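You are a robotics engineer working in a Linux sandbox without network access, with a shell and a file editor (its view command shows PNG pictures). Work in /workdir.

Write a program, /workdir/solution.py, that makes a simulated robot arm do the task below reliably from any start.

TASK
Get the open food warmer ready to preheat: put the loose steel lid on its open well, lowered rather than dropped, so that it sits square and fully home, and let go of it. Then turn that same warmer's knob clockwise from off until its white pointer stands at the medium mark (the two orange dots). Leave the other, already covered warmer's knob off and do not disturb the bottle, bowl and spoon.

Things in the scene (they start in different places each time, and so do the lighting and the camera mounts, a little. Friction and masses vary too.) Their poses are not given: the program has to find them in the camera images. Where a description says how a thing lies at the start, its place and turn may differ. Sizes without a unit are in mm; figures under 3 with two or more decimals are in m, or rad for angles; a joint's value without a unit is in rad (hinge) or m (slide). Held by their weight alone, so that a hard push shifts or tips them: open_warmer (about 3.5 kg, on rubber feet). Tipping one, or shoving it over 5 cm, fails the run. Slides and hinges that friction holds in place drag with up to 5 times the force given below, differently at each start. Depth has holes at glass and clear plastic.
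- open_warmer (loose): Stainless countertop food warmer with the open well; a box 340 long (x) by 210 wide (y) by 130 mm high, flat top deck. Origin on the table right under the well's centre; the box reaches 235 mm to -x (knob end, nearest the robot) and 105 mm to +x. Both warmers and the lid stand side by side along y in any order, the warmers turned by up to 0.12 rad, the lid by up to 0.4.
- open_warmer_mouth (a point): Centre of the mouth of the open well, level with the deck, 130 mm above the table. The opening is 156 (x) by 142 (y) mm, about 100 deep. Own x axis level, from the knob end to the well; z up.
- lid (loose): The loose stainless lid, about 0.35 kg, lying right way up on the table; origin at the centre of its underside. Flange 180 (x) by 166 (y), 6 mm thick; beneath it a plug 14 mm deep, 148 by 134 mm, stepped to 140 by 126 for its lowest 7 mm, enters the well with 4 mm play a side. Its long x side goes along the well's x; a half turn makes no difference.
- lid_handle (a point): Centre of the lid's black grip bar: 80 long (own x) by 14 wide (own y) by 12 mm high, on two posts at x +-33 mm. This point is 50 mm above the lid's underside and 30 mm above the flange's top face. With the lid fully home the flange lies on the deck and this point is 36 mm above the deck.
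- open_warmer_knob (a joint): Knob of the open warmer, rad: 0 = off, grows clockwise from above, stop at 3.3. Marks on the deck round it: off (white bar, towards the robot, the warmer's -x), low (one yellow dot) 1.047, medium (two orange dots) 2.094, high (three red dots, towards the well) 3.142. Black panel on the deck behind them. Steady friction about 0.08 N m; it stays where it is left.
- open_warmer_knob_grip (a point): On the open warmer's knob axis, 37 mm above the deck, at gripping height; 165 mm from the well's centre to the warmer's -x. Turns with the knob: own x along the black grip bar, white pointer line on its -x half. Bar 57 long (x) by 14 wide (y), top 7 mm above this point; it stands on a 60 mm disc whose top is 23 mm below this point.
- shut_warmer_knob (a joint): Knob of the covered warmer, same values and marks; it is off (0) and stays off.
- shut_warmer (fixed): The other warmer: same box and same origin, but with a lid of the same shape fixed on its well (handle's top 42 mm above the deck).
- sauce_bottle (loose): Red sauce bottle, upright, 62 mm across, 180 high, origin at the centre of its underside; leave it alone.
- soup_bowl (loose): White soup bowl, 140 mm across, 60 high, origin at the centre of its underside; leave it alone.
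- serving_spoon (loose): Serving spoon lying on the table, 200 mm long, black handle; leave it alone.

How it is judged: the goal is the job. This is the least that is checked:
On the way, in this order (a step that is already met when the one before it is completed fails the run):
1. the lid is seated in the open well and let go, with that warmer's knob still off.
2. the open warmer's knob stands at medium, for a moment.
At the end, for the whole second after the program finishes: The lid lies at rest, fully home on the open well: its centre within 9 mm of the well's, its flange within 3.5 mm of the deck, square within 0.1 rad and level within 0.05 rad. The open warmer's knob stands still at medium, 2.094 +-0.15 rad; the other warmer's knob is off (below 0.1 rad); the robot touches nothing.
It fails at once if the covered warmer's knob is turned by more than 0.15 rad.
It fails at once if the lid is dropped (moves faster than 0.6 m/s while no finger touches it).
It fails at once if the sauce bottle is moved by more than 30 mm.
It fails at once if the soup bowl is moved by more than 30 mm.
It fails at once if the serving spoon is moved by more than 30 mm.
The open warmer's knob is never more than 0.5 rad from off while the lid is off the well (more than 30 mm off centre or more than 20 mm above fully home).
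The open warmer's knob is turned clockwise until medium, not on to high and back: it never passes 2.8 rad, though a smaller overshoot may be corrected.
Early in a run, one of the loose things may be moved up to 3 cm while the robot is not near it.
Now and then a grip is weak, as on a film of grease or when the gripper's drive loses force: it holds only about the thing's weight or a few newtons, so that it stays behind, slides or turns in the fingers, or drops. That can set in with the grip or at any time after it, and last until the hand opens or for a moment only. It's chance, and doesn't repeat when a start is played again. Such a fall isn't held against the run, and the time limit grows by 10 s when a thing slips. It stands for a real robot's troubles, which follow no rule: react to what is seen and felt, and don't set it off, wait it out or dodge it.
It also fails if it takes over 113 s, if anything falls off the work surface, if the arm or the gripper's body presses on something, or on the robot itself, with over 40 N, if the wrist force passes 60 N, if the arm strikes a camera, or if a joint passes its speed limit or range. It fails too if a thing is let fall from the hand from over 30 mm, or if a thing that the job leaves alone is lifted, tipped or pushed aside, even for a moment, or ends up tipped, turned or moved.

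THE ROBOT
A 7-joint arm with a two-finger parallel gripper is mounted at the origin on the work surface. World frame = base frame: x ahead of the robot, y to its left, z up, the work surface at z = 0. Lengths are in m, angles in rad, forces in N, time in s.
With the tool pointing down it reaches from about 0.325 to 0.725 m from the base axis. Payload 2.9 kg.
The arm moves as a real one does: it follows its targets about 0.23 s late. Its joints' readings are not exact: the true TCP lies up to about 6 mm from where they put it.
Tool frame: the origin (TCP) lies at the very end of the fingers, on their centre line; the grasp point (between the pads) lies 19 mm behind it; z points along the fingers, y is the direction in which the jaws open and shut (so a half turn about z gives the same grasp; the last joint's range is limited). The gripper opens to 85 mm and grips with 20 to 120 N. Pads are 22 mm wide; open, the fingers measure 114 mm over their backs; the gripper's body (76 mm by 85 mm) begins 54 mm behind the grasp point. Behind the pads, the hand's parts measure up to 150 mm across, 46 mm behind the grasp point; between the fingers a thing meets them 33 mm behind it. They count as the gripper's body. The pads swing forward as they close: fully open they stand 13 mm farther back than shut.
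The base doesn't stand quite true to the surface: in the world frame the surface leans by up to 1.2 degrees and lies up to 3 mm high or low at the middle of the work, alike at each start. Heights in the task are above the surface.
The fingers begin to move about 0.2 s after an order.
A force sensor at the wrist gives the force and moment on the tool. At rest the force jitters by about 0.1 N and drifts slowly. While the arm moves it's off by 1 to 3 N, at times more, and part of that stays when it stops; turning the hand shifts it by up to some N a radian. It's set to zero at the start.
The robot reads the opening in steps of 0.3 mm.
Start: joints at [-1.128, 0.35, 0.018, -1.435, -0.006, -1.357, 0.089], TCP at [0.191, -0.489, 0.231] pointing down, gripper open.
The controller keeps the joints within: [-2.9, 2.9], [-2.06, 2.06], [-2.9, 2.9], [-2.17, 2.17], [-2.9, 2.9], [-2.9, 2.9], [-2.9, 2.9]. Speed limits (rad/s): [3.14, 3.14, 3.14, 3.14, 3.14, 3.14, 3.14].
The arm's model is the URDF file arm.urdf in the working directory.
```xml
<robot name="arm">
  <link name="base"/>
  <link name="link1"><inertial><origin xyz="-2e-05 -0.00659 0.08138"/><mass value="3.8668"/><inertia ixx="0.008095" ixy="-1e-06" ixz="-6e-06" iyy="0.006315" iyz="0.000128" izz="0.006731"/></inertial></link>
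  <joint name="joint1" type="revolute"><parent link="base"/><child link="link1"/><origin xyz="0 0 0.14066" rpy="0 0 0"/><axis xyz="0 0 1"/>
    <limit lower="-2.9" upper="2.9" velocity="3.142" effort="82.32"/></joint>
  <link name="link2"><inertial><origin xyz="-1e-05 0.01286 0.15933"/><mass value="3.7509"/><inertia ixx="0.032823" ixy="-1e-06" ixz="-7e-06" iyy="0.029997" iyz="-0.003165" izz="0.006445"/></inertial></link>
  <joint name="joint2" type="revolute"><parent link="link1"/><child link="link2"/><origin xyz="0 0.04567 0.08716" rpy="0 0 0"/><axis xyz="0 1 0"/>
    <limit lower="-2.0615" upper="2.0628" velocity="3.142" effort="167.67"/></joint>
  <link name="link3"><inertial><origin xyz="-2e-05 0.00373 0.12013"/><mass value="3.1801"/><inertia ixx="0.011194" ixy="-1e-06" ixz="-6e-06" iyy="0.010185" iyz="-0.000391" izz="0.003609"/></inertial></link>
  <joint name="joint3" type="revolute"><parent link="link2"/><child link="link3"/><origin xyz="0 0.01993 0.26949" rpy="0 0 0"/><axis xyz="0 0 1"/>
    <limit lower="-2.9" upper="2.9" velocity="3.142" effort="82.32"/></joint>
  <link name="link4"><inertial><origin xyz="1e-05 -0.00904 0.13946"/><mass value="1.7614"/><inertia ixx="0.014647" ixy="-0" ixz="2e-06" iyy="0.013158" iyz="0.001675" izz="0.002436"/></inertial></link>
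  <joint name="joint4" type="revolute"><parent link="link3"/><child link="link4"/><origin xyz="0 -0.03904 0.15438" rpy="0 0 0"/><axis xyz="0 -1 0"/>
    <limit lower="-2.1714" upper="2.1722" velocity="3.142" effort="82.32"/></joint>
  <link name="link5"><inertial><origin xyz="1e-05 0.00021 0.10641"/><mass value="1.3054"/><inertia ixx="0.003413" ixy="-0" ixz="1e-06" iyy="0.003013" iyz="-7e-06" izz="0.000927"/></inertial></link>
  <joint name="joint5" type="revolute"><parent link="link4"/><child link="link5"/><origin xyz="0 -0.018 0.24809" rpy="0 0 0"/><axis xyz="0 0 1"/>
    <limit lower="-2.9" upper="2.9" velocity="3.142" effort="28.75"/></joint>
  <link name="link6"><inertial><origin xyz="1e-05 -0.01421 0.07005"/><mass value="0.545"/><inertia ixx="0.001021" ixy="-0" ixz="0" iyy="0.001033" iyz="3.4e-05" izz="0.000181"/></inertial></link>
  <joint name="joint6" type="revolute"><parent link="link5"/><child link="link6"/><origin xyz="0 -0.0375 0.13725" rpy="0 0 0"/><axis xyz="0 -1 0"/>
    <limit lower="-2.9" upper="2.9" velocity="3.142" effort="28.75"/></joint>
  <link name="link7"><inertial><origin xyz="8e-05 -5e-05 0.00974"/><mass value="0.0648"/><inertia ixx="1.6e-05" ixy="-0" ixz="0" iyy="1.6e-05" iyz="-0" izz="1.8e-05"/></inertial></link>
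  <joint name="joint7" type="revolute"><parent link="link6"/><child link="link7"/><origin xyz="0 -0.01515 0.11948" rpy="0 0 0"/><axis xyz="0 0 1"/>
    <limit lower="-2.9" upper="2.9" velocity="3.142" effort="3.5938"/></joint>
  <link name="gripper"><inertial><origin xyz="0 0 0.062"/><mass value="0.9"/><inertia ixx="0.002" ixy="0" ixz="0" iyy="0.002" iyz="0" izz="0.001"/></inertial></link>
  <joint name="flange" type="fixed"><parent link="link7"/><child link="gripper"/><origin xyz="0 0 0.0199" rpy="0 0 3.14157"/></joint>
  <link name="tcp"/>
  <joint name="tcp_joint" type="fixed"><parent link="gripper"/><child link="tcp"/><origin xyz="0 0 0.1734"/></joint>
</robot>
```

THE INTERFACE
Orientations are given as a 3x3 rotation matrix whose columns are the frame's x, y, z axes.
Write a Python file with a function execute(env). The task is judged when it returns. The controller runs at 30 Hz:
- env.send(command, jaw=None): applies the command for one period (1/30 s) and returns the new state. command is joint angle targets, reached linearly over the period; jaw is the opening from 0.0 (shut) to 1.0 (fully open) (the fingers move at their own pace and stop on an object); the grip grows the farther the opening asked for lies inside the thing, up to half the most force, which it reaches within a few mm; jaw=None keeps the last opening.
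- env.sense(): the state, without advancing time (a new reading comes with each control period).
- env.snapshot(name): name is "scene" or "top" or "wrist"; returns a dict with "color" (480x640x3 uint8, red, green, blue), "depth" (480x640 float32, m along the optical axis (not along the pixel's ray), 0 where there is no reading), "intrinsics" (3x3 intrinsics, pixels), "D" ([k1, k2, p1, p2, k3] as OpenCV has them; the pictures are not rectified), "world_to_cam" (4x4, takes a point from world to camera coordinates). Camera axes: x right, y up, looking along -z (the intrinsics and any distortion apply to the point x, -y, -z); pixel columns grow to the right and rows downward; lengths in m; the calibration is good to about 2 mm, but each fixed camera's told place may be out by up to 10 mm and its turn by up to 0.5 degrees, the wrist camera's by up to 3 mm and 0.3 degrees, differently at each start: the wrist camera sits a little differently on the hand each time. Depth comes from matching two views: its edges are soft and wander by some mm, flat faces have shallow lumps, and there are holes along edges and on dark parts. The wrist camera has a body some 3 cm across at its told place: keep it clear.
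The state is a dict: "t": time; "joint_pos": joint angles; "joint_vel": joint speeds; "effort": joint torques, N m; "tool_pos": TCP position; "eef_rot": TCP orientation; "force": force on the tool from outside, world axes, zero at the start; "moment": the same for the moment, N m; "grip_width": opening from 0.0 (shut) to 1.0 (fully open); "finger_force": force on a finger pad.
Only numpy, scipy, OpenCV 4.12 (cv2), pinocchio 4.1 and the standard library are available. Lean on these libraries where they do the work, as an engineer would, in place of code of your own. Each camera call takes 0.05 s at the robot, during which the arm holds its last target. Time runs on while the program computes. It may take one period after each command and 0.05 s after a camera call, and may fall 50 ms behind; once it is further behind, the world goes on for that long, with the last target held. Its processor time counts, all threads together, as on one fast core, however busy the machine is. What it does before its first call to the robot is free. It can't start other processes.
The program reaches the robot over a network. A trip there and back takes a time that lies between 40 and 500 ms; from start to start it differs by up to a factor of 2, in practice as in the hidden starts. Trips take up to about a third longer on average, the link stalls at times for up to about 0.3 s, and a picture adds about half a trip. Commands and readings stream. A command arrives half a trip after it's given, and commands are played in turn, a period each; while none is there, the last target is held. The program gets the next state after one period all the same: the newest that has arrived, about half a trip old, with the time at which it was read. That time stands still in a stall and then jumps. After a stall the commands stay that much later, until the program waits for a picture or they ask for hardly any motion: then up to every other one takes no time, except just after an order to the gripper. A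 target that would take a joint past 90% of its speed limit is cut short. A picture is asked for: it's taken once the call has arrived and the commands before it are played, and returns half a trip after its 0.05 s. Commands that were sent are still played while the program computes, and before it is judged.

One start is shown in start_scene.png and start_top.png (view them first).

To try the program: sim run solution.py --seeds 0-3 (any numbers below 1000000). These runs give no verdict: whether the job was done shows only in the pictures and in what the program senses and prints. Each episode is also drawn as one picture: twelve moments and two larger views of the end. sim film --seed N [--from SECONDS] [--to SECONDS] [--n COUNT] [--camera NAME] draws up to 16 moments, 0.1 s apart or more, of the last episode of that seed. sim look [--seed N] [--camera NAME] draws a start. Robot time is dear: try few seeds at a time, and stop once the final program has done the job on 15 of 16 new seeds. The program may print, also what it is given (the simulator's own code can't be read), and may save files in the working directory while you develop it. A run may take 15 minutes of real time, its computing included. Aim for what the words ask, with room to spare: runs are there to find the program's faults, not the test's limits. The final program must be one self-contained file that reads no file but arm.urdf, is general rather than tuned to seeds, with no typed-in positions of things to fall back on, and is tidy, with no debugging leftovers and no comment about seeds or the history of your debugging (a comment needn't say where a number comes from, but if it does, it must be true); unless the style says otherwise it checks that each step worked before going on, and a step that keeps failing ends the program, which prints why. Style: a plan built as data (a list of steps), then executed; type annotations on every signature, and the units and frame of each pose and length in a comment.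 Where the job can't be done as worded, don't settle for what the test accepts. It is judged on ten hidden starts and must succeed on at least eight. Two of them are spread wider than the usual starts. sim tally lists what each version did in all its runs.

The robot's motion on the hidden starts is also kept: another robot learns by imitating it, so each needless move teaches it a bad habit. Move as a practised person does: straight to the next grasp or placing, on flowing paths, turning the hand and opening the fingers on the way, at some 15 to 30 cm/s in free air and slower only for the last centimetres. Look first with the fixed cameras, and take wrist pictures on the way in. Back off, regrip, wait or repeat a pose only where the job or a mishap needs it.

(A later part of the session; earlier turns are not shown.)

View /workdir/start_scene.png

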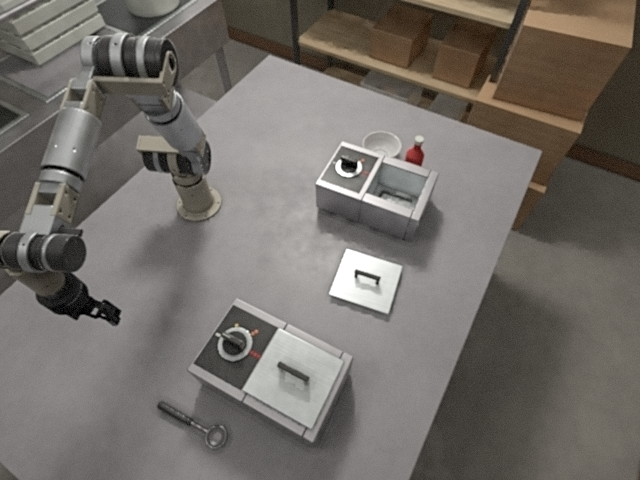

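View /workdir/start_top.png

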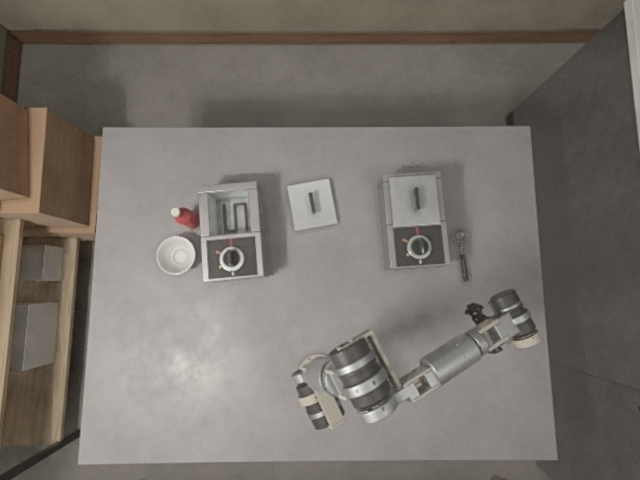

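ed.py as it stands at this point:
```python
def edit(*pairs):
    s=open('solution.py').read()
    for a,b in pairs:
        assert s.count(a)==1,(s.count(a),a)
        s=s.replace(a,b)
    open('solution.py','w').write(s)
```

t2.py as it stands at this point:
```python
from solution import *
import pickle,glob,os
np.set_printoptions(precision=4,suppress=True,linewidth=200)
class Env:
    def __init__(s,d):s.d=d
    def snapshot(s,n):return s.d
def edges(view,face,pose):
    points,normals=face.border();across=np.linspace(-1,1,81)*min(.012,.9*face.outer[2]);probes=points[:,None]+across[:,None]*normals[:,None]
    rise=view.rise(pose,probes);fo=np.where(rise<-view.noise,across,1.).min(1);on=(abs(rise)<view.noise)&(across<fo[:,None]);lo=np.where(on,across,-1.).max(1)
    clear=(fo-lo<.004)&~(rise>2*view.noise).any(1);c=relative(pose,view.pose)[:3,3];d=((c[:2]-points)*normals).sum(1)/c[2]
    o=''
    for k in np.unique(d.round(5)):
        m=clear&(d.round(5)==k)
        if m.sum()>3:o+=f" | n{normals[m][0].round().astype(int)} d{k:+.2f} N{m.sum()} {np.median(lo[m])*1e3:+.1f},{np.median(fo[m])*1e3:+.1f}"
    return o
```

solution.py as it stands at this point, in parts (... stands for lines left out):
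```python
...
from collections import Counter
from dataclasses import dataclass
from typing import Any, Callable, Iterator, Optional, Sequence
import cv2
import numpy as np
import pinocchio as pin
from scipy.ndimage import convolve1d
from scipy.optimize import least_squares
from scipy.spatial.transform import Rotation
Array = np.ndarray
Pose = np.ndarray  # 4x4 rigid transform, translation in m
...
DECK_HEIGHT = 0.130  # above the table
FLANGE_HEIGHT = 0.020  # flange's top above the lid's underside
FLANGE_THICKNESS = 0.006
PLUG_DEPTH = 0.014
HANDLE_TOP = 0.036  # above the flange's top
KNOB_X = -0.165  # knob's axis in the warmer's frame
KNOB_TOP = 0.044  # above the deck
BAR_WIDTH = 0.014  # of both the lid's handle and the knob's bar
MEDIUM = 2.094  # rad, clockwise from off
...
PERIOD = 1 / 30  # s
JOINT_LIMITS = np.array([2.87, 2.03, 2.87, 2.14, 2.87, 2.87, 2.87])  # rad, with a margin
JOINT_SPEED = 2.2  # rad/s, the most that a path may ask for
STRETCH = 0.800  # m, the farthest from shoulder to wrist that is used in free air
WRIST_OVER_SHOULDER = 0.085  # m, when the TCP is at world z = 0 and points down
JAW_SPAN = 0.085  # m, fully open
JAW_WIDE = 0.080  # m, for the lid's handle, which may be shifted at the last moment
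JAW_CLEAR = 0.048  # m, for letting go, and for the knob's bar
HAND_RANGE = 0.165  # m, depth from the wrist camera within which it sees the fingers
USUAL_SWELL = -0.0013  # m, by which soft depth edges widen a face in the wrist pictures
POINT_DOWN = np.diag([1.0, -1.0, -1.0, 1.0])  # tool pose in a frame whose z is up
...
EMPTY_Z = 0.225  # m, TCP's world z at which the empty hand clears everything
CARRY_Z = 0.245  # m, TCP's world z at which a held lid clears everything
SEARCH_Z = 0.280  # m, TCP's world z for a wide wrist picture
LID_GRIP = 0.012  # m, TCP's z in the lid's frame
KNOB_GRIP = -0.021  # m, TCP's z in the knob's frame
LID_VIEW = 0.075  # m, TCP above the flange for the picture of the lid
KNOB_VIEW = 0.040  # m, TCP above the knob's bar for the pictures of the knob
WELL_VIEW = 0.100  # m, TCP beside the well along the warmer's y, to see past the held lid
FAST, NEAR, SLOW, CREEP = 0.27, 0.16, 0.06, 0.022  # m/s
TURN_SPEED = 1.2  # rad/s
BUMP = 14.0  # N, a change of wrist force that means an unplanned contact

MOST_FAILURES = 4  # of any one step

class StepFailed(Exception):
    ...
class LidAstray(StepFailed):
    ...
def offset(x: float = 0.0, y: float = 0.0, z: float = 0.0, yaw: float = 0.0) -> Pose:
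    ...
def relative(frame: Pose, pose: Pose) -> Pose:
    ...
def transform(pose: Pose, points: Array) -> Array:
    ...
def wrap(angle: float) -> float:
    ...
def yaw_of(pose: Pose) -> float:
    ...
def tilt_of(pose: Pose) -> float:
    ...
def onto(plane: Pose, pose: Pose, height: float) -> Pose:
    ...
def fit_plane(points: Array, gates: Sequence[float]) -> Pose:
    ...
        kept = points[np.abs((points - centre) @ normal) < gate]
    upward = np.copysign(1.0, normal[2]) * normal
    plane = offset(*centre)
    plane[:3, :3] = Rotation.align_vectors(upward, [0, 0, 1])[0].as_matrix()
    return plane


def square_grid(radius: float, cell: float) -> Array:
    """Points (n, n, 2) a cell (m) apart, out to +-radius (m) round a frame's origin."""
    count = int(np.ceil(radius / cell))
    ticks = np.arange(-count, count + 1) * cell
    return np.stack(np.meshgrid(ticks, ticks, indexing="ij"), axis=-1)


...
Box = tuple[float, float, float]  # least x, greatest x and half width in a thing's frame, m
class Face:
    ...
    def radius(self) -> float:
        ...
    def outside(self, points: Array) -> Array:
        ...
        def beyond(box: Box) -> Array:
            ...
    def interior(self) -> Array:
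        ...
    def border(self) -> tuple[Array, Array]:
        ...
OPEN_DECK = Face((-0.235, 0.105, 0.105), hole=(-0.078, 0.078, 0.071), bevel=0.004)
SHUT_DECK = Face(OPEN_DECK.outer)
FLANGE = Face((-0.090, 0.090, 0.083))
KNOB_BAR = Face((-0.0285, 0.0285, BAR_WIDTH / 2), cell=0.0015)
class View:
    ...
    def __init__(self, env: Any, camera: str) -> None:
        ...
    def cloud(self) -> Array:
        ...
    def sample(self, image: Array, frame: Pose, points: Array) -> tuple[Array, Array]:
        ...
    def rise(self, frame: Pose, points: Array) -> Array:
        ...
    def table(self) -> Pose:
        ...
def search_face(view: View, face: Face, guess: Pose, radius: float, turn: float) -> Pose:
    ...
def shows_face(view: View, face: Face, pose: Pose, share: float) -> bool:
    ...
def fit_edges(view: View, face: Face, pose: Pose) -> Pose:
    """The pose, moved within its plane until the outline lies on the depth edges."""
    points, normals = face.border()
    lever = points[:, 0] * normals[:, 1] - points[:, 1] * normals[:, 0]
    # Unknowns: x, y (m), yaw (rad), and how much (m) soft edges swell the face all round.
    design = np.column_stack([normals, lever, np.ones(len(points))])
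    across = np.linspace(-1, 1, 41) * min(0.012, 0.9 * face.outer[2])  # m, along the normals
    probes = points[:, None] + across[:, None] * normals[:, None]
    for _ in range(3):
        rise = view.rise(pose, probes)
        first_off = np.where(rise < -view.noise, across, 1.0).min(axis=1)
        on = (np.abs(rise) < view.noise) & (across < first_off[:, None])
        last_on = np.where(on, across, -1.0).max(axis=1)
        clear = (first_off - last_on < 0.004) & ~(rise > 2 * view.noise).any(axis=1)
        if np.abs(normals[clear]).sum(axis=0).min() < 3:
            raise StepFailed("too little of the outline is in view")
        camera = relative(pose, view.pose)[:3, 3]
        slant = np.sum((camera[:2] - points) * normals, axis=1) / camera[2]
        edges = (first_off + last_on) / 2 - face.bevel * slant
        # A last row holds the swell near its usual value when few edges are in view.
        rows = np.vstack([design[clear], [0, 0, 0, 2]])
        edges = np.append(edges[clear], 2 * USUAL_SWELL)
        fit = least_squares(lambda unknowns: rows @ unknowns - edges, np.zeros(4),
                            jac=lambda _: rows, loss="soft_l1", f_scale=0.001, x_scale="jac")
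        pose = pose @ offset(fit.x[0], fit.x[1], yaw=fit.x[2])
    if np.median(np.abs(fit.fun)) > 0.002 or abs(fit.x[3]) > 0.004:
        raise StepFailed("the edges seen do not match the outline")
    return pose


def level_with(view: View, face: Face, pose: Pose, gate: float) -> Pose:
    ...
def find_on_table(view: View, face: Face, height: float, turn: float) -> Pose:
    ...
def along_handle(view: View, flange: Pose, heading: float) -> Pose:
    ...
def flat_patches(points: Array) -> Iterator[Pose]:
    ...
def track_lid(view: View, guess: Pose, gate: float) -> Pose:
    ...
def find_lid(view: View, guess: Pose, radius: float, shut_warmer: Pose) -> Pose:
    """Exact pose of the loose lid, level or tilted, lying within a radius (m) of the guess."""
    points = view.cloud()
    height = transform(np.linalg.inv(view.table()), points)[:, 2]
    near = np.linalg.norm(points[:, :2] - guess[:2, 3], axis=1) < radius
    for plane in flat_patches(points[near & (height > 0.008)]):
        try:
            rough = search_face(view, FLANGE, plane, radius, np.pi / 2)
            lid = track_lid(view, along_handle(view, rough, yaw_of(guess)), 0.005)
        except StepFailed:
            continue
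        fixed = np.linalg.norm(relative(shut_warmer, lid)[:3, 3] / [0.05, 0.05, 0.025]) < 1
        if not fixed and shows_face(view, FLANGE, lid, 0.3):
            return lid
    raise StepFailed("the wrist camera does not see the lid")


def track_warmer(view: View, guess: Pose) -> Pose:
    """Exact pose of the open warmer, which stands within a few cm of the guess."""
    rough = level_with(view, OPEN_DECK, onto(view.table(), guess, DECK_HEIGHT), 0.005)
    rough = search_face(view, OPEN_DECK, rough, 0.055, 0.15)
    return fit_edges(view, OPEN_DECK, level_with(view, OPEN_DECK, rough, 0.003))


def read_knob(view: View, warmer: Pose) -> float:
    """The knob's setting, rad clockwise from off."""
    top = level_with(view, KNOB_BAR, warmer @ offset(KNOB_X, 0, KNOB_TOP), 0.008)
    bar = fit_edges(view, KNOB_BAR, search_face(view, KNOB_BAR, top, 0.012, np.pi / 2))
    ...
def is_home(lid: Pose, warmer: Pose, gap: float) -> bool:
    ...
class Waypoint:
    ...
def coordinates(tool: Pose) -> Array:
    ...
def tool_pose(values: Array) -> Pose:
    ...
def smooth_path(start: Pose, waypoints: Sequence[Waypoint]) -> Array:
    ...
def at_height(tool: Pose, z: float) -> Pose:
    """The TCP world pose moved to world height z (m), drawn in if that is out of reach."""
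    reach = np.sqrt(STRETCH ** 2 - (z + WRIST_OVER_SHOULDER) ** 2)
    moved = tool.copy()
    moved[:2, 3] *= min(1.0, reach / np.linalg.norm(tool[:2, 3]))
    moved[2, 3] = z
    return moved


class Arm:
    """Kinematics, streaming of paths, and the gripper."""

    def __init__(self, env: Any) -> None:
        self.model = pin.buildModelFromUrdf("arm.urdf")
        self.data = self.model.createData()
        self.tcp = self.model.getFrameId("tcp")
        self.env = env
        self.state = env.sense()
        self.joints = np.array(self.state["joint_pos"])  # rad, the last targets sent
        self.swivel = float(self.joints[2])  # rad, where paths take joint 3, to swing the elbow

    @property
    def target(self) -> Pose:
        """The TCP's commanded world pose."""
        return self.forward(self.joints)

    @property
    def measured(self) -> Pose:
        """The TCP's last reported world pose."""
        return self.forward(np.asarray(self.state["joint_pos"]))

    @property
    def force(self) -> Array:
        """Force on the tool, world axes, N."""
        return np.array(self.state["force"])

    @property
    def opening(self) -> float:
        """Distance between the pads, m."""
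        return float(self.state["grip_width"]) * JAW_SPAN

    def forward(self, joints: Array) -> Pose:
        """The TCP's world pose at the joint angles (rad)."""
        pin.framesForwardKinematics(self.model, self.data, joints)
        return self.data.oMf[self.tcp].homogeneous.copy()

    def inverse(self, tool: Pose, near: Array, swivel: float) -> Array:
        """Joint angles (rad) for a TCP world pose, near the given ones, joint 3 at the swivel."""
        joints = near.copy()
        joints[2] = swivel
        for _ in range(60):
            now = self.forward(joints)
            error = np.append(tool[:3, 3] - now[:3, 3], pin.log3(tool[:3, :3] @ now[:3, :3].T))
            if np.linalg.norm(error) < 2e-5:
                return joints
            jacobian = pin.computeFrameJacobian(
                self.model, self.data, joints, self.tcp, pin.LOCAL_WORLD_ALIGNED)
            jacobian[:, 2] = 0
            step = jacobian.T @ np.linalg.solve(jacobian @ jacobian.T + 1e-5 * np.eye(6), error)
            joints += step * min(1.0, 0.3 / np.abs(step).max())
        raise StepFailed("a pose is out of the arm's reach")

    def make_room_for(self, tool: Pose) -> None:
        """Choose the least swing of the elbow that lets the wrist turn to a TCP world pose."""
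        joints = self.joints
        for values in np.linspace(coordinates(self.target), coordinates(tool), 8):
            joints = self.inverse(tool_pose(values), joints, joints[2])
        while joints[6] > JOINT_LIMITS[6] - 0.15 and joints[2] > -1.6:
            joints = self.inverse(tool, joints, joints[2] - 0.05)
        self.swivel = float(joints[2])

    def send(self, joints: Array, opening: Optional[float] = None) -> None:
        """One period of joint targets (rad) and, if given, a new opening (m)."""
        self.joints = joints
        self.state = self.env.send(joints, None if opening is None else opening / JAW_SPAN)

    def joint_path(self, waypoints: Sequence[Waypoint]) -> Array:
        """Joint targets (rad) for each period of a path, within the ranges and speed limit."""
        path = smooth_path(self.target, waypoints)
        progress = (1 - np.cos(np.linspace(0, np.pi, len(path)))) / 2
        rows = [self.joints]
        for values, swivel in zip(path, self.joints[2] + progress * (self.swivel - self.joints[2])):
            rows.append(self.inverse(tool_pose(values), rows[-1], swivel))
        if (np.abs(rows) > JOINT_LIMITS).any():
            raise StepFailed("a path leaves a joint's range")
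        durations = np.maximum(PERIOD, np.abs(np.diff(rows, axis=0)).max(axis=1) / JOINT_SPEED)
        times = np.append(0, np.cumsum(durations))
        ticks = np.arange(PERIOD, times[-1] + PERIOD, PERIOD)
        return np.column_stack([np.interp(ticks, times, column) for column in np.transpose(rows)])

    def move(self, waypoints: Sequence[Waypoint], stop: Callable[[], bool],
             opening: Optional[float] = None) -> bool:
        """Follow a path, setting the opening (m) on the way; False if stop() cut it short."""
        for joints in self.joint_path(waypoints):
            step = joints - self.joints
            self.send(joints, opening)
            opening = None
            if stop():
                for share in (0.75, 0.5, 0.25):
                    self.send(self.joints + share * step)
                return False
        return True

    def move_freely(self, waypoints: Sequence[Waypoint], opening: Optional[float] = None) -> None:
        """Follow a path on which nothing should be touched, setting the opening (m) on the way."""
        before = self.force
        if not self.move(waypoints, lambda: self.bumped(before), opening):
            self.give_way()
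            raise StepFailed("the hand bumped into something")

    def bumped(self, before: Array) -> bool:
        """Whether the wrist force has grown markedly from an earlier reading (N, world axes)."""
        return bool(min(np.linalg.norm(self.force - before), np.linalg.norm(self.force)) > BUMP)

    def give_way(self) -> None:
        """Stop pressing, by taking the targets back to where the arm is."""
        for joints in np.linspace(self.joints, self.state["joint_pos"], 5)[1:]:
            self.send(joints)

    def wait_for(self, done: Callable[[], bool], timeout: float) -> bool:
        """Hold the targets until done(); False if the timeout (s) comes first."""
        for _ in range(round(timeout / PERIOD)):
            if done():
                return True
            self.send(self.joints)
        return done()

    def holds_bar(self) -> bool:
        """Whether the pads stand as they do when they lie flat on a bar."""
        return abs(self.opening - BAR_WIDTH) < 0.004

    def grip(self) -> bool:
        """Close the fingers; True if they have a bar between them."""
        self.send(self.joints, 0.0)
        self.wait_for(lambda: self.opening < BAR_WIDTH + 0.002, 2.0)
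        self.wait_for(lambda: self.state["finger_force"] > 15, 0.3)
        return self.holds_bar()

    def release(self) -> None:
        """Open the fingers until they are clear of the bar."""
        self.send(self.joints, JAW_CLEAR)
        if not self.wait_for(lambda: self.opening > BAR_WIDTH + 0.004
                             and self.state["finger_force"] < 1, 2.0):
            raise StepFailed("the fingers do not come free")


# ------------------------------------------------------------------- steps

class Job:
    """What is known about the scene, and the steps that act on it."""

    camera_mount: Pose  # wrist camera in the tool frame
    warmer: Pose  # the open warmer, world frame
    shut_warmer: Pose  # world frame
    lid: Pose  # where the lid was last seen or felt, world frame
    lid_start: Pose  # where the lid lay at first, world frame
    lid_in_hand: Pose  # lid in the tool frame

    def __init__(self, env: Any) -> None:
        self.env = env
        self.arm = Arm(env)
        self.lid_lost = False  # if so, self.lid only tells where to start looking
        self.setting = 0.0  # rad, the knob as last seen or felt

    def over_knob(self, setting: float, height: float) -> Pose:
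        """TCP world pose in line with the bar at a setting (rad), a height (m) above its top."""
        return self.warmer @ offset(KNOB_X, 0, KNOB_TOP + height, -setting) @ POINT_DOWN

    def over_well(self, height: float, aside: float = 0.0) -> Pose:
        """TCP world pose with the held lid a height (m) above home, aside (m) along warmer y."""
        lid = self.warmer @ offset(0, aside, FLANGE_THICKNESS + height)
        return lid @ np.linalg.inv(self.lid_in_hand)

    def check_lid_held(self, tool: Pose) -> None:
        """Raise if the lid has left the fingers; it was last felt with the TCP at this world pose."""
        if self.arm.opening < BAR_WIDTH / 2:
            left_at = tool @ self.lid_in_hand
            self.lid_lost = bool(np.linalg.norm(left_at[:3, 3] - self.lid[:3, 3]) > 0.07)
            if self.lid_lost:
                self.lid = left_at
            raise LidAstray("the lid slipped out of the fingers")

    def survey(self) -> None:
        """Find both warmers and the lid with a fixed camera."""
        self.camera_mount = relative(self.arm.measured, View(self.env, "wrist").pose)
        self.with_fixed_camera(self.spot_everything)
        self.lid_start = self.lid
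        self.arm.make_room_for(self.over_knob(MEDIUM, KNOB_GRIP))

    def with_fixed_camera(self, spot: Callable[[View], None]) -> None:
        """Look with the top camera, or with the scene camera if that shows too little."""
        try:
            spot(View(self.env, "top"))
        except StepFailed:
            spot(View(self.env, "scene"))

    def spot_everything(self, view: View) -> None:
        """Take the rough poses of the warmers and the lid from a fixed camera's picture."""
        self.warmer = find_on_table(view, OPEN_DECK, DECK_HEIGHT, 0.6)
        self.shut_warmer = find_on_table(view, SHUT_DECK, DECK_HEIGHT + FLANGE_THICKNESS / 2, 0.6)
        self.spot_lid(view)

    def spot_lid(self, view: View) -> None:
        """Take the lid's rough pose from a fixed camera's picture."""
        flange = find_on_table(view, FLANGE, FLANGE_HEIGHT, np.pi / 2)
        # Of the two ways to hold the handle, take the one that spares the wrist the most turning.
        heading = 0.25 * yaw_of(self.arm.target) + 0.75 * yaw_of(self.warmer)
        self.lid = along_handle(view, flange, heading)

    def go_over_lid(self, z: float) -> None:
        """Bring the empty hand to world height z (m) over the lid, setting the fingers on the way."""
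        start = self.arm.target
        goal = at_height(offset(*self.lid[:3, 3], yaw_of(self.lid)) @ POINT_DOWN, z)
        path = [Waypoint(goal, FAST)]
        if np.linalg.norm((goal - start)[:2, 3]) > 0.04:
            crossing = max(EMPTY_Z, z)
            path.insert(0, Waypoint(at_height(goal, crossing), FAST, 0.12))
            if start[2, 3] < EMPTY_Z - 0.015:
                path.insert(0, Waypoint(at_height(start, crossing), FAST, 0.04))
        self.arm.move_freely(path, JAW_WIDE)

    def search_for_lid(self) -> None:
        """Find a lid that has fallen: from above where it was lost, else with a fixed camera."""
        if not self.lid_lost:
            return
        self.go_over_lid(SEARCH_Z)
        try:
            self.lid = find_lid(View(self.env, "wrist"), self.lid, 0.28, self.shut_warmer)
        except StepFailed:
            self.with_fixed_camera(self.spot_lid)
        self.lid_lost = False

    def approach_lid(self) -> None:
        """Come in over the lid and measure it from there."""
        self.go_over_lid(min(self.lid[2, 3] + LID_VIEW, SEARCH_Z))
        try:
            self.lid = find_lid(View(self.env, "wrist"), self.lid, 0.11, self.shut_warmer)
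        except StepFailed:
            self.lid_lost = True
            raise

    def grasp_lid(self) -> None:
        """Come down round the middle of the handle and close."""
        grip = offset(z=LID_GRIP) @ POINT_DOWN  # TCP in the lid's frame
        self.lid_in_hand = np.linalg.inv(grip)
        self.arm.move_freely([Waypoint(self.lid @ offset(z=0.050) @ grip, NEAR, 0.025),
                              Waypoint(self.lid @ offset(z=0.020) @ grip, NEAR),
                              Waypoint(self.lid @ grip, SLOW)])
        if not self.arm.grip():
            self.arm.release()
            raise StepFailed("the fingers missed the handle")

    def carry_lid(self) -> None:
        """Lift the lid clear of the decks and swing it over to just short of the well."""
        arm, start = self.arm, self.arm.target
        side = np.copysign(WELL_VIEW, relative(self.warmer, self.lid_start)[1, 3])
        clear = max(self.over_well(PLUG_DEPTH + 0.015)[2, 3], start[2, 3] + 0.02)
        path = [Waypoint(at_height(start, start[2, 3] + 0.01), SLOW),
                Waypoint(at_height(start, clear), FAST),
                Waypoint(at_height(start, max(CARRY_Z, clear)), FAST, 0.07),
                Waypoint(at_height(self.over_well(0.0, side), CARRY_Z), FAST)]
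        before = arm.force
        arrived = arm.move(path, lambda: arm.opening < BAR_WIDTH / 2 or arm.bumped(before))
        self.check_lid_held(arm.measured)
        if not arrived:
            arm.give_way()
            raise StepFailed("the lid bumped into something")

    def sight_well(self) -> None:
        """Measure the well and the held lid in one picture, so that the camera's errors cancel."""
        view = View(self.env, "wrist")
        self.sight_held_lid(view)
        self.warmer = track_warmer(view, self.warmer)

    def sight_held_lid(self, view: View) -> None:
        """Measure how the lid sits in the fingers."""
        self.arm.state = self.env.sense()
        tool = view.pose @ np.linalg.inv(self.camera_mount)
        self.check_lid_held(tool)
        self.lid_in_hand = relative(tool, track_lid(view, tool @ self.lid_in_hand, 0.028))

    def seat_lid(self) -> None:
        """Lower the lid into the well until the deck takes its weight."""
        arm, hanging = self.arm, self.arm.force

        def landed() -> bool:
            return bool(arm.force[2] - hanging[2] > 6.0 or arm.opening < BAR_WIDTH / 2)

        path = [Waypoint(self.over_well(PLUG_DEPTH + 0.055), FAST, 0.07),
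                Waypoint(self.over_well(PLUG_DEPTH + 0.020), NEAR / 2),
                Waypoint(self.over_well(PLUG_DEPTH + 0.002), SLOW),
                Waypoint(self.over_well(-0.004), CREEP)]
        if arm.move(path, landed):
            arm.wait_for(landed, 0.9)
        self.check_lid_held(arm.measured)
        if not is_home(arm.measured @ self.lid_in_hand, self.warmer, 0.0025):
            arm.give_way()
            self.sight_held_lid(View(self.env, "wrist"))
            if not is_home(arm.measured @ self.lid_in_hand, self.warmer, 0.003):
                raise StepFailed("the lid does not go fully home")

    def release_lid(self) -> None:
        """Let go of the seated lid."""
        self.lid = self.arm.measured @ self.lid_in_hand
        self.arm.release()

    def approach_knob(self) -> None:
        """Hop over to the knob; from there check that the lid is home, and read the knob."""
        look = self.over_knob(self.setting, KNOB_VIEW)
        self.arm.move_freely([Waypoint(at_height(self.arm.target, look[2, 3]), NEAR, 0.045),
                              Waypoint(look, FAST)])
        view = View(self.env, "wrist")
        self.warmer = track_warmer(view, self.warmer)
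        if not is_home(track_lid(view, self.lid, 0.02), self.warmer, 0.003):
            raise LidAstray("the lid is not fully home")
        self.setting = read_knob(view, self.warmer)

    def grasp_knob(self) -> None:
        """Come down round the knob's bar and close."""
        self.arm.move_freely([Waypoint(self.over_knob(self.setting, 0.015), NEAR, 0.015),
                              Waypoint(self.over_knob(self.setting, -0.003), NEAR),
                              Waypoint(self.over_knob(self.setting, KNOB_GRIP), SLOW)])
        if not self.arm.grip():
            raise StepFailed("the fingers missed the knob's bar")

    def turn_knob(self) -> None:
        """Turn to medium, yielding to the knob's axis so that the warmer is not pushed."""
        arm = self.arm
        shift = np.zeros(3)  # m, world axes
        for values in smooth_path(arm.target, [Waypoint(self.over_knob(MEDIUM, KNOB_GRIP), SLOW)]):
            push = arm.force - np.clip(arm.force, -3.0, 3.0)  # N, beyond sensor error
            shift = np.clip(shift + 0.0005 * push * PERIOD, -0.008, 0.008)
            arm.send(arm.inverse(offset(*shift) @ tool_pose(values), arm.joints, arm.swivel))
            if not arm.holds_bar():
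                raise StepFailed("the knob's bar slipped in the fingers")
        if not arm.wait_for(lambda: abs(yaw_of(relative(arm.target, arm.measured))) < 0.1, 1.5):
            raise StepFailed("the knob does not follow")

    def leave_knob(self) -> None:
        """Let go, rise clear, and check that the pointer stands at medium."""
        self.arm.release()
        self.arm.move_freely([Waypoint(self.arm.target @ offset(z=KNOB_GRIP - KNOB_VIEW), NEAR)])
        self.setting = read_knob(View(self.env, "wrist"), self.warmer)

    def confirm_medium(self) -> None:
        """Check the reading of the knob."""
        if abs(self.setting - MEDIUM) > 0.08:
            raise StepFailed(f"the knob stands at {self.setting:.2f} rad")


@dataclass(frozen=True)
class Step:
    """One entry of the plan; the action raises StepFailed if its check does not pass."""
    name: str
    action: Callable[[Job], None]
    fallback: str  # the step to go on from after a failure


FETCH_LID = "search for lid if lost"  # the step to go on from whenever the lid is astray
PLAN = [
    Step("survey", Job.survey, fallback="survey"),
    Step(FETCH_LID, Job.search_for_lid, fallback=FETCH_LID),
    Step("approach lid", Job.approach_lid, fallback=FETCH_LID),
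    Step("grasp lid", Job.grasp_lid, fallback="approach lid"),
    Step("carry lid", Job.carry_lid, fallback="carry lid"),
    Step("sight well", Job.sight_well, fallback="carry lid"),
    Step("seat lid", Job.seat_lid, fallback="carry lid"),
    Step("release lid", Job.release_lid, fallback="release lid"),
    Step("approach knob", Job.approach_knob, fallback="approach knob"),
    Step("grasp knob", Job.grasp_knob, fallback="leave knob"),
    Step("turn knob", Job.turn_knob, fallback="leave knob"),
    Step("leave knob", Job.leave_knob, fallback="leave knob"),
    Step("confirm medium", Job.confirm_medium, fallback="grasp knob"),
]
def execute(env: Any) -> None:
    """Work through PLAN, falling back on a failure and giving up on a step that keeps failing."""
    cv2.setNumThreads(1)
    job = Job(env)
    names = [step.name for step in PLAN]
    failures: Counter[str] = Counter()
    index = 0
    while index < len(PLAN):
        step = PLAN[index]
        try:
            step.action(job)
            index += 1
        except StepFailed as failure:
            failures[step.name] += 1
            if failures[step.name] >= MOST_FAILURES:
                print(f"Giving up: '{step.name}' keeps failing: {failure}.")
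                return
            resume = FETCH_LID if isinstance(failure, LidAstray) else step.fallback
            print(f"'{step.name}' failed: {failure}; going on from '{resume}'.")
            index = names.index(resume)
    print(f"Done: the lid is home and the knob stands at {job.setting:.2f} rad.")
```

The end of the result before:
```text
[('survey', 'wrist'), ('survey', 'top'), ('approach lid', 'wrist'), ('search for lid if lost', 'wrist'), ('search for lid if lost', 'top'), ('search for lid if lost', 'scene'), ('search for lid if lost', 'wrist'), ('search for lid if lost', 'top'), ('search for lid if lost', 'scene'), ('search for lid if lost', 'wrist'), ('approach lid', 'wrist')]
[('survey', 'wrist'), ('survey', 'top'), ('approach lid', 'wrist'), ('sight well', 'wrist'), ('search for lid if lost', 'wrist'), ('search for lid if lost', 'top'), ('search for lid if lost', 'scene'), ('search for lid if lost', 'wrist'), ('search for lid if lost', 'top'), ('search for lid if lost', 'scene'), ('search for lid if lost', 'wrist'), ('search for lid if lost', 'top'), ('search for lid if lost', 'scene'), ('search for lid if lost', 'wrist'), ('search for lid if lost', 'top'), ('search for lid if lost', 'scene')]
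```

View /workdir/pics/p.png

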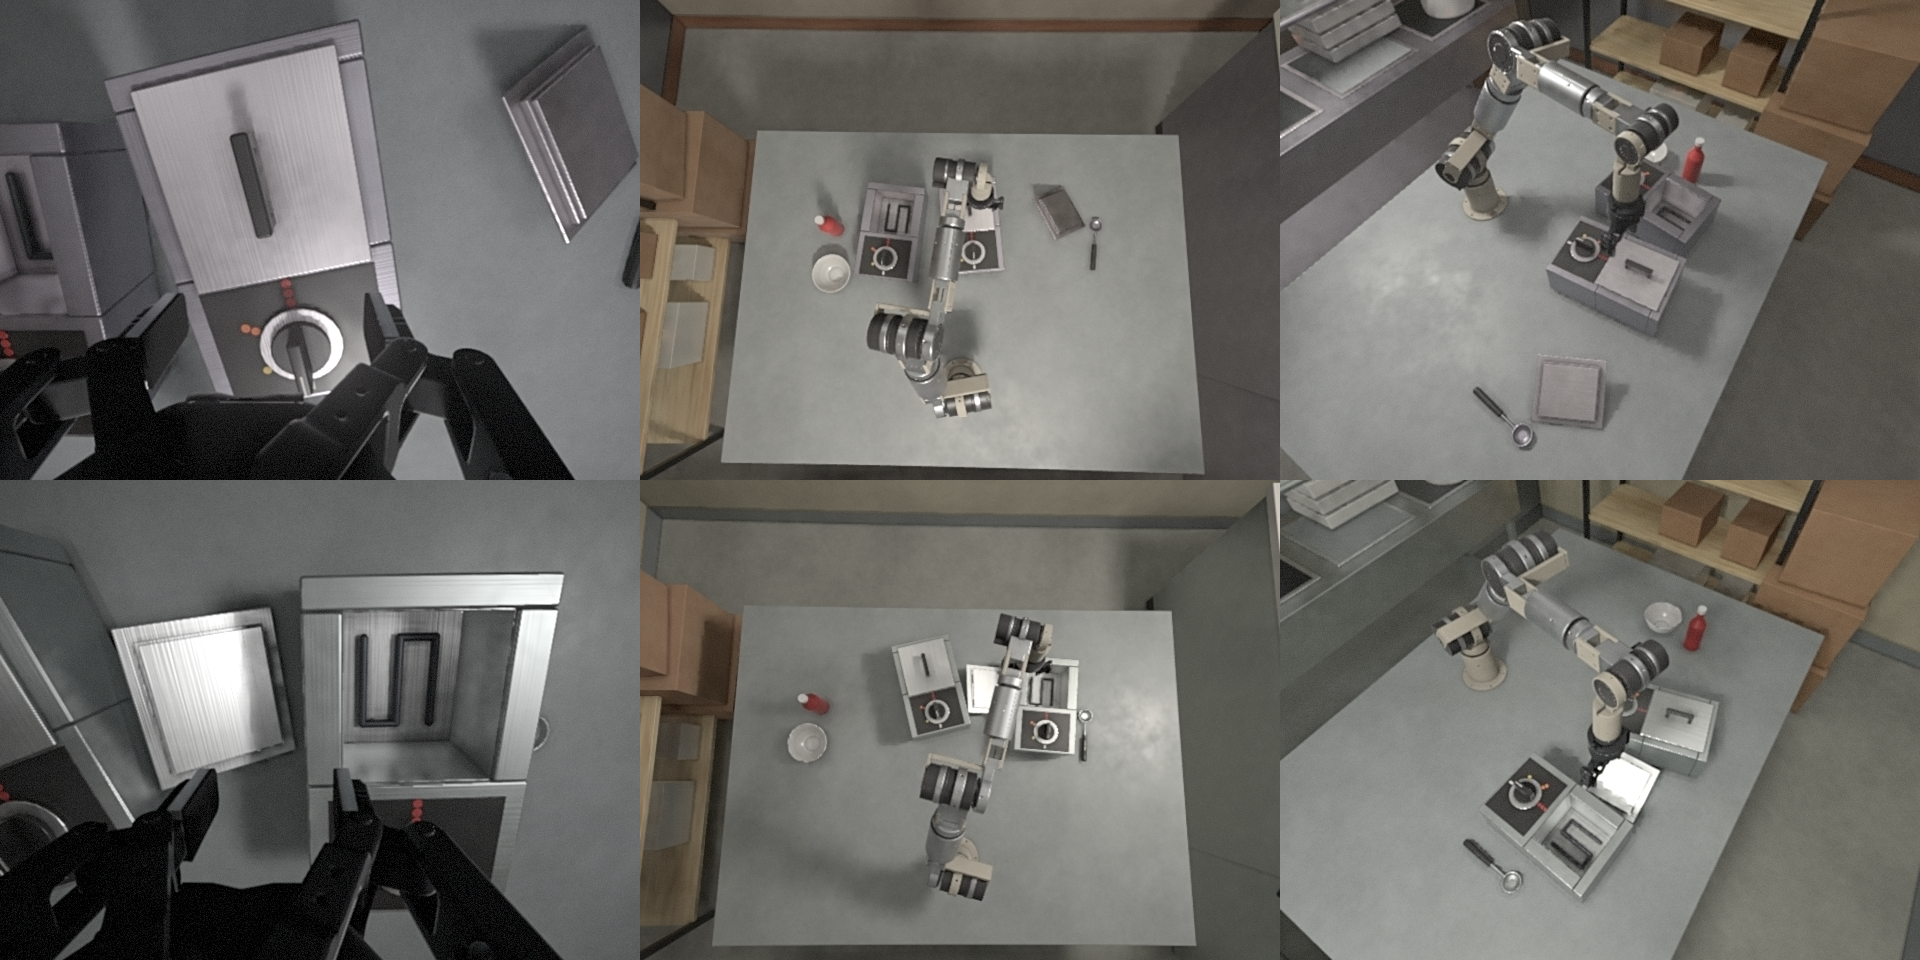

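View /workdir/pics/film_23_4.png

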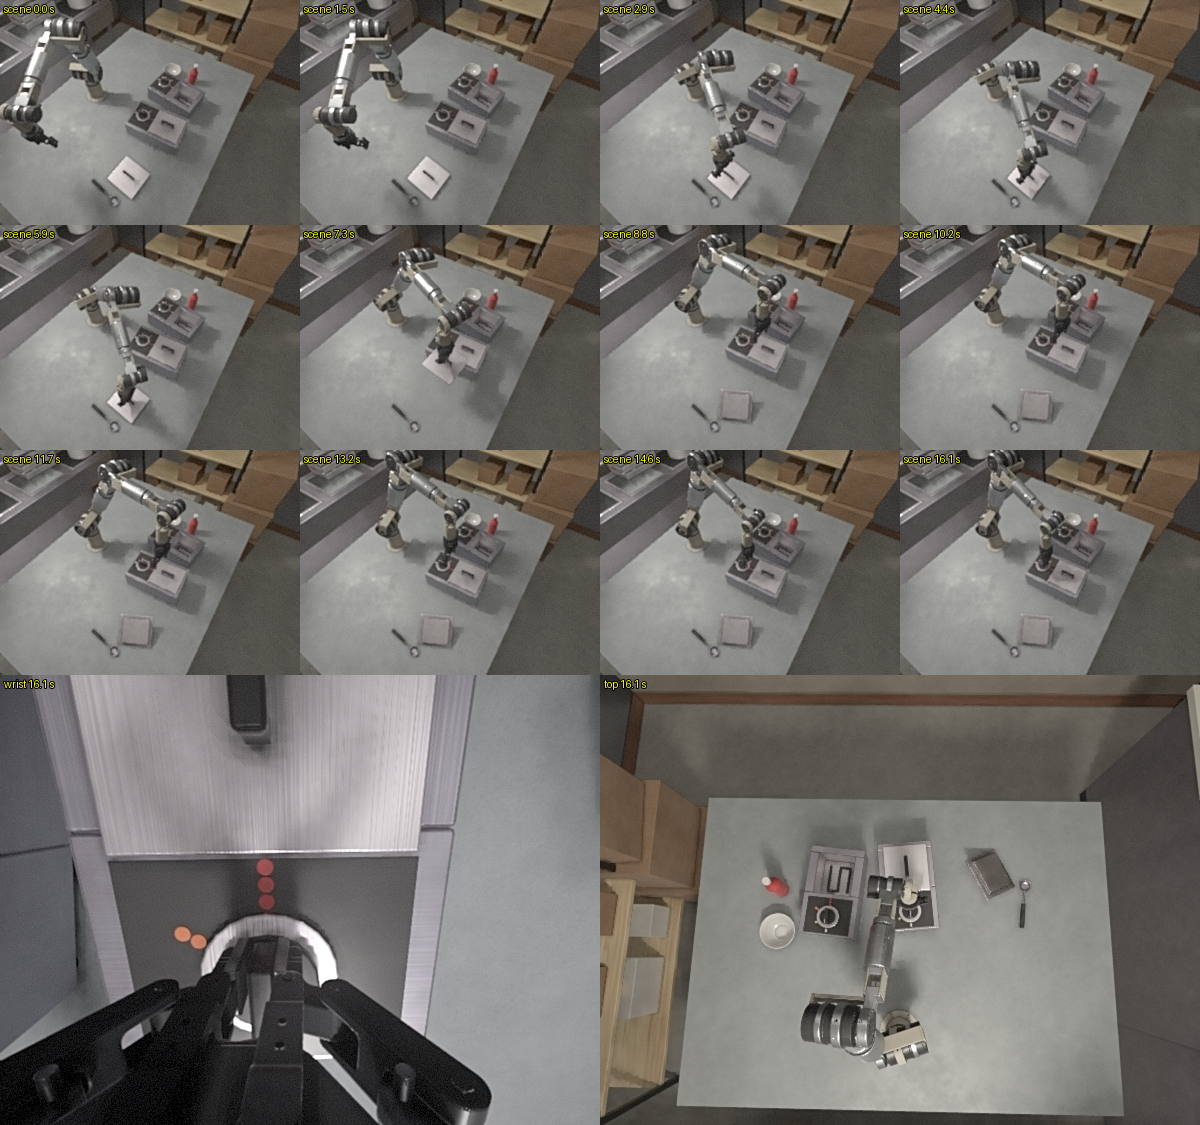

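```bash
cd /workdir; python3 - <<'E'
from ed import edit
edit(
('''    points = view.cloud()
    height = transform(np.linalg.inv(view.table()), points)[:, 2]
''','''    points, table = view.cloud(), view.table()
    height = transform(np.linalg.inv(table), points)[:, 2]
'''),
('''        fixed = np.linalg.norm(relative(shut_warmer, lid)[:3, 3] / [0.05, 0.05, 0.025]) < 1
        if not fixed and shows_face(view, FLANGE, lid, 0.3):
''','''        # Two things look like the lid: a deck with its knob, and the other warmer's fixed lid.
        over_deck = relative(table @ offset(z=DECK_HEIGHT), lid)
        level = tilt_of(over_deck) < 0.08
        is_deck = level and abs(over_deck[2, 3]) < 0.0035
        is_fixed = (level and abs(over_deck[2, 3]) < 0.015
                    and SHUT_DECK.outside(relative(shut_warmer, lid)[:2, 3]) < 0)
        if not is_deck and not is_fixed and shows_face(view, FLANGE, lid, 0.3):
'''),
('''        rows = np.vstack([design[clear], [0, 0, 0, 2]])
        edges = np.append(edges[clear], 2 * USUAL_SWELL)
        fit = least_squares(lambda unknowns: rows @ unknowns - edges, np.zeros(4),
                            jac=lambda _: rows, loss="soft_l1", f_scale=0.001, x_scale="jac")
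        pose = pose @ offset(fit.x[0], fit.x[1], yaw=fit.x[2])
    if np.median(np.abs(fit.fun)) > 0.002 or abs(fit.x[3]) > 0.004:
''','''        fit = solve_robustly(np.vstack([design[clear], [0, 0, 0, 2]]),
                             np.append(edges[clear], 2 * USUAL_SWELL))
        pose = pose @ offset(fit[0], fit[1], yaw=fit[2])
    if np.mean(np.abs(design @ fit - edges)[clear] < 0.002) < 0.7 or abs(fit[3]) > 0.004:
'''),
('''def square_grid(''','''def solve_robustly(rows: Array, lengths: Array) -> Array:
    """Solve rows @ x = lengths (m), giving little weight to misfits of over a millimetre."""
    def misfit(unknowns: Array) -> Array:
        return 1000 * (rows @ unknowns - lengths)
    return least_squares(misfit, np.zeros(rows.shape[1]), loss="soft_l1").x


def square_grid('''),
('''def track_warmer(view: View, guess: Pose) -> Pose:
    """Exact pose of the open warmer, which stands within a few cm of the guess."""
    rough = level_with(view, OPEN_DECK, onto(view.table(), guess, DECK_HEIGHT), 0.005)
    rough = search_face(view, OPEN_DECK, rough, 0.055, 0.15)
    return fit_edges(view, OPEN_DECK, level_with(view, OPEN_DECK, rough, 0.003))
''','''def find_deck(view: View, guess: Pose) -> Pose:
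    """Pose of the open warmer, standing within a few cm of the guess, ready for fit_edges()."""
    deck = level_with(view, OPEN_DECK, onto(view.table(), guess, DECK_HEIGHT), 0.005)
    return level_with(view, OPEN_DECK, search_face(view, OPEN_DECK, deck, 0.06, 0.15), 0.003)
'''),
('''        self.sight_held_lid(view)
        self.warmer = track_warmer(view, self.warmer)
''','''        self.sight_held_lid(view)
        self.sight_warmer(view)

    def sight_warmer(self, view: View) -> None:
        """Measure the open warmer; if that fails, its rough pose still aims the next picture."""
        self.warmer = find_deck(view, self.warmer)
        self.warmer = fit_edges(view, OPEN_DECK, self.warmer)
'''),
('WELL_VIEW = 0.100','WELL_VIEW = 0.110'),
('''        self.arm.move_freely([Waypoint(at_height(self.arm.target, look[2, 3]), NEAR, 0.045),
                              Waypoint(look, FAST)])
        view = View(self.env, "wrist")
        self.warmer = track_warmer(view, self.warmer)
        if not is_home(track_lid(view, self.lid, 0.02), self.warmer, 0.003):
''','''        up = at_height(self.arm.target, max(look[2, 3], self.arm.target[2, 3]))
        self.arm.move_freely([Waypoint(up, NEAR, 0.045), Waypoint(look, FAST)], JAW_CLEAR)
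        view = View(self.env, "wrist")
        self.sight_warmer(view)
        try:
            self.lid = track_lid(view, self.lid, 0.02)
        except StepFailed as failure:
            self.lid_lost = True
            raise LidAstray("the lid is not seen on the well") from failure
        if self.lid_is_off():
'''),
('''        if not self.lid_lost:
            return
''',''),
('''            self.with_fixed_camera(self.spot_lid)
''','''            try:
                self.with_fixed_camera(self.spot_lid)
            except StepFailed as failure:
                raise StepFailed("no camera sees the lid lying with its handle up") from failure
'''),
('''    def check_lid_held(''','''    def lid_is_lost(self) -> bool:
        """Whether the lid has to be searched for."""
        return self.lid_lost

    def lid_is_off(self) -> bool:
        """Whether the lid has yet to be put home."""
        return not is_home(self.lid, self.warmer, 0.003)

    def check_lid_held('''),
('''    fallback: str  # the step to go on from after a failure
''','''    fallback: str  # the step to go on from after a failure
    only_if: Optional[Callable[[Job], bool]] = None  # the step is passed over unless this holds
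'''),
('"search for lid if lost"','"search for lid"'),
('Job.search_for_lid, fallback=FETCH_LID','Job.search_for_lid, fallback=FETCH_LID, only_if=Job.lid_is_lost'),
('Job.approach_lid, fallback=FETCH_LID','Job.approach_lid, fallback=FETCH_LID, only_if=Job.lid_is_off'),
('Job.grasp_lid, fallback="approach lid"','Job.grasp_lid, fallback="approach lid", only_if=Job.lid_is_off'),
*[(f'Job.{n}, fallback="carry lid"',f'Job.{n}, fallback="carry lid", only_if=Job.lid_is_off') for n in ('carry_lid','sight_well','seat_lid')],
('fallback="release lid"','fallback="release lid", only_if=Job.lid_is_off'),
('''            step.action(job)
''','''            if step.only_if is None or step.only_if(job):
                step.action(job)
'''),
)
E
cat > t5.py <<'E'
from t2 import *
f=lambda p:np.r_[p[:3,3],yaw_of(p),tilt_of(p)]
rng=np.random.default_rng(0)
for fn in sorted(glob.glob('data/r_*'),key=os.path.getmtime):
    r=pickle.load(open(fn,'rb'));S={}
    for n,t,s in r['steps']:S.setdefault(n,s)
    P={};s0=S['survey'];o=fn[5:]
    for n,c,s in r['shots']:
        P.setdefault(n,s)
        if n.startswith('search') and c=='wrist':
            v=View(Env(s),c)
            try:print('   search',f(find_lid(v,v.pose@np.linalg.inv(s0['camera_mount']),.28,s0['shut_warmer'])))
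            except StepFailed as e:print('   search',e)
    def spread(name,g,ref):
        global o
        if name not in P:return
        v=View(Env(P[name]),'wrist');E=[];bad=0
        for i in range(8):
            try:E.append(f(relative(ref,g(v,ref@offset(*rng.uniform(-.035,.035,2),rng.uniform(-.01,.01),rng.uniform(-.08,.08)))))[:4])
            except StepFailed as e:bad+=1
        o+=f' | {name} bad{bad} {(np.abs(E).max(0)*1e3).round(1) if E else 0}'
    W=lambda v,g:fit_edges(v,OPEN_DECK,find_deck(v,g))
    spread('approach lid',lambda v,g:find_lid(v,g,.11,s0['shut_warmer']),S['approach lid']['lid'])
    if 'approach knob' in S:
        spread('sight well',W,S['sight well']['warmer']);spread('approach knob',W,S['approach knob']['warmer'])
        o+=' %.3f %.3f'%tuple(read_knob(View(Env(P[k]),'wrist'),S['approach knob']['warmer']) for k in('approach knob','leave knob'))
    print(o)
E
python3 t5.py
cat > drop2.py <<'E'
def _mk(name,cond,width,n):
    def h(job,act):
        if getattr(job,name,0): return act(job)
        setattr(job,name,1);arm=job.arm;send=arm.send;st={'k':None,'i':0}
        def s(j,o=None):
            st['i']+=1
            if o is not None: arm.send=send
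            elif st['k'] is None and cond(job,st['i']):st['k']=0;o=width
            elif st['k'] is not None:
                st['k']+=1
                if st['k']==n:o=0.;arm.send=send
            send(j,o)
        arm.send=s;act(job)
    return h
HOOK['seat lid']=_mk('d1',lambda j,i:i>AT,.02,6)
HOOK['turn knob']=_mk('d2',lambda j,i:i>20,.026,100)
E
for m in "8 13" "38 14"; do set -- $m; (cat solution.py tail.py drop2.py; echo "AT=$1") > devd.py; sim run devd.py --seeds $2 ; done
```

```text
r_113498782.pkl | approach lid bad0 [0.3 0.1 0.1 0.8] | sight well bad0 [0.  3.1 0.  1. ] | approach knob bad0 [0.9 0.2 0.1 1.2] -0.001 2.064
r_104255503.pkl | approach lid bad0 [0.3 0.2 0.1 1.5] | sight well bad0 [0.1 3.1 0.1 0.8] | approach knob bad0 [0.8 0.3 0.1 1.9] 0.002 2.058
r_93431227.pkl | approach lid bad0 [0.1 0.1 0.  0.5] | sight well bad0 [0.1 0.1 0.1 0.6] | approach knob bad0 [0.4 0.1 0.1 0.7] -0.012 2.085
r_90562894.pkl | approach lid bad0 [0.1 0.1 0.1 1. ] | sight well bad0 [0.1 0.  0.1 0.4] | approach knob bad0 [0.2 0.1 0.1 0.4] -0.014 2.075
r_87181736.pkl | approach lid bad0 [0.1 0.1 0.1 1.2] | sight well bad0 [0.1 0.1 0.2 1.1] | approach knob bad0 [0.1 0.  0.1 0.2] -0.003 2.083
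r_98353398.pkl | approach lid bad0 [0.  0.1 0.1 0.6] | sight well bad0 [0.  0.1 0.1 0.5] | approach knob bad0 [0.1 0.1 0.1 0.4] -0.012 2.076
r_98897072.pkl | approach lid bad0 [0.1 0.1 0.  0.4] | sight well bad0 [0.  0.  0.1 0.2] | approach knob bad0 [0.1 0.1 0.1 0.5] -0.013 2.072
r_90409832.pkl | approach lid bad0 [0.1 0.  0.1 0.6] | sight well bad0 [0.1 0.1 0.2 0.8] | approach knob bad0 [0.2 0.1 0.1 0.6] 0.004 2.089
r_100698028.pkl | approach lid bad0 [0.1 0.1 0.1 1.8] | sight well bad0 [0.1 0.1 0.1 0.7] | approach knob bad0 [0.1 0.  0.1 0.3] -0.002 2.083
   search [ 0.6216  0.3518  0.0255 -0.1398  0.0105]
r_89988117.pkl | approach lid bad0 [0.2 0.1 0.1 0.5] | sight well bad0 [0.  0.  0.1 0.5] | approach knob bad0 [0.3 0.1 0.1 0.6] 0.012 2.080
   search [ 0.5571  0.0758  0.024  -0.1613  0.0065]
r_106262209.pkl | approach lid bad0 [0.1 0.1 0.  0.3] | sight well bad0 [0.1 0.1 0.1 0.7] | approach knob bad0 [0.1 0.1 0.  0.5] -0.007 2.064
   search the wrist camera does not see the lid
   search the wrist camera does not see the lid
   search the wrist camera does not see the lid
r_101428870.pkl | approach lid bad0 [0.1 0.1 0.1 0.8]
   search the wrist camera does not see the lid
   search the wrist camera does not see the lid
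   search the wrist camera does not see the lid
   search the wrist camera does not see the lid
r_98573925.pkl | approach lid bad0 [0.1 0.1 0.  0.1]
seed 13: stopped at 16.51 s: the force at the wrist passed 60 N (16.51 s, 0.27 s of it while the program computed)
  peaks (forces smoothed over 0.04 s; joint_speed as a share of its limit): {'wrist_N': 61.51, 'joint_speed': 0.51}
  printed:
      0.7 survey         F= 0.2 w=85.0 ff=0 k=0.000 [ 0.6745 -0.2566  0.1393 -0.05    0.0116] [ 0.5949  0.3646  0.0359 -0.7854  0.0116]
      4.9 search for lid F= 2.3 w=80.0 ff=0 k=0.000
      6.3 approach lid   F= 3.1 w=80.0 ff=0 k=0.000 [ 0.5849  0.3561  0.0286 -0.776   0.0072]
      8.1 grasp lid      F= 5.8 w=13.5 ff=19 k=0.000
     11.2 carry lid      F= 7.5 w=12.8 ff=60 k=0.000
     11.5 sight well     F= 4.9 w=12.8 ff=60 k=0.000 [ 0.6812 -0.2877  0.1342 -0.0585  0.0041] [-0.0005  0.001   0.0122 -0.0018  3.1382]
     12.7 seat lid       F= 5.4 w= 0.0 ff=0 k=0.000
    'seat lid' failed: the lid slipped out of the fingers; going on from 'search for lid'.
     13.8 search for lid F= 1.8 w=56.7 ff=0 k=0.000
     15.3 approach lid   F= 3.5 w=80.0 ff=0 k=0.000 [ 0.6929 -0.1183  0.0728  0.0303  0.8603]
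    id 89970652
seed 13 drawn, picture: /workdir/pics/film_25_13.png
1 run
seed 14: ran (27.45 s, 0.12 s of it while the program computed)
  peaks (forces smoothed over 0.04 s; joint_speed as a share of its limit): {'wrist_N': 42.49, 'joint_speed': 0.49}
  printed:
      0.9 survey         F= 0.1 w=85.0 ff=0 k=0.000 [ 0.6054 -0.096   0.1337  0.1     0.0081] [0.6801 0.2148 0.0259 0.6872 0.0081]
      5.0 search for lid F= 2.8 w=80.0 ff=0 k=0.000
      6.5 approach lid   F= 1.7 w=80.0 ff=0 k=0.000 [0.6889 0.1999 0.0279 0.6826 0.0099]
      8.5 grasp lid      F= 1.8 w=12.5 ff=61 k=0.000
     10.6 carry lid      F= 5.8 w=12.5 ff=61 k=0.000
     11.0 sight well     F= 3.1 w=12.5 ff=61 k=0.000 [ 0.5915 -0.1066  0.1353  0.0842  0.0089] [ 0.0003  0.0003  0.0124 -0.002   3.1414]
          home? [0.0007 0.0005 0.0117 0.0019 0.0029]
          home? [ 0.0025 -0.0004 -0.0007 -0.0011  0.0023]
     13.8 seat lid       F=30.7 w=12.0 ff=64 k=0.000
     14.3 release lid    F=25.5 w=19.1 ff=0 k=0.000
          home? [ 0.0022 -0.0005 -0.0008  0.0006  0.0013]
     16.1 approach knob  F= 2.9 w=47.9 ff=0 k=0.003 [ 0.5908 -0.1065  0.1352  0.0843  0.0077]
     17.8 grasp knob     F= 5.9 w=12.8 ff=47 k=0.003
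     19.0 turn knob      F= 6.3 w=23.3 ff=0 k=0.003
    'turn knob' failed: the knob's bar slipped in the fingers; going on from 'leave knob'.
     20.3 leave knob     F= 2.4 w=47.9 ff=0 k=0.703
     20.3 confirm medium F= 0.3 w=47.9 ff=0 k=0.703
    'confirm medium' failed: the knob stands at 0.70 rad; going on from 'grasp knob'.
     22.4 grasp knob     F= 8.1 w=12.5 ff=63 k=0.703
     24.2 turn knob      F= 9.9 w=12.5 ff=63 k=0.703
     26.0 leave knob     F= 8.1 w=47.9 ff=0 k=2.086
     26.0 confirm medium F= 0.5 w=47.9 ff=0 k=2.086
    Done: the lid is home and the knob stands at 2.09 rad.
    id 80910187
seed 14 drawn, picture: /workdir/pics/film_26_14.png
1 run
```

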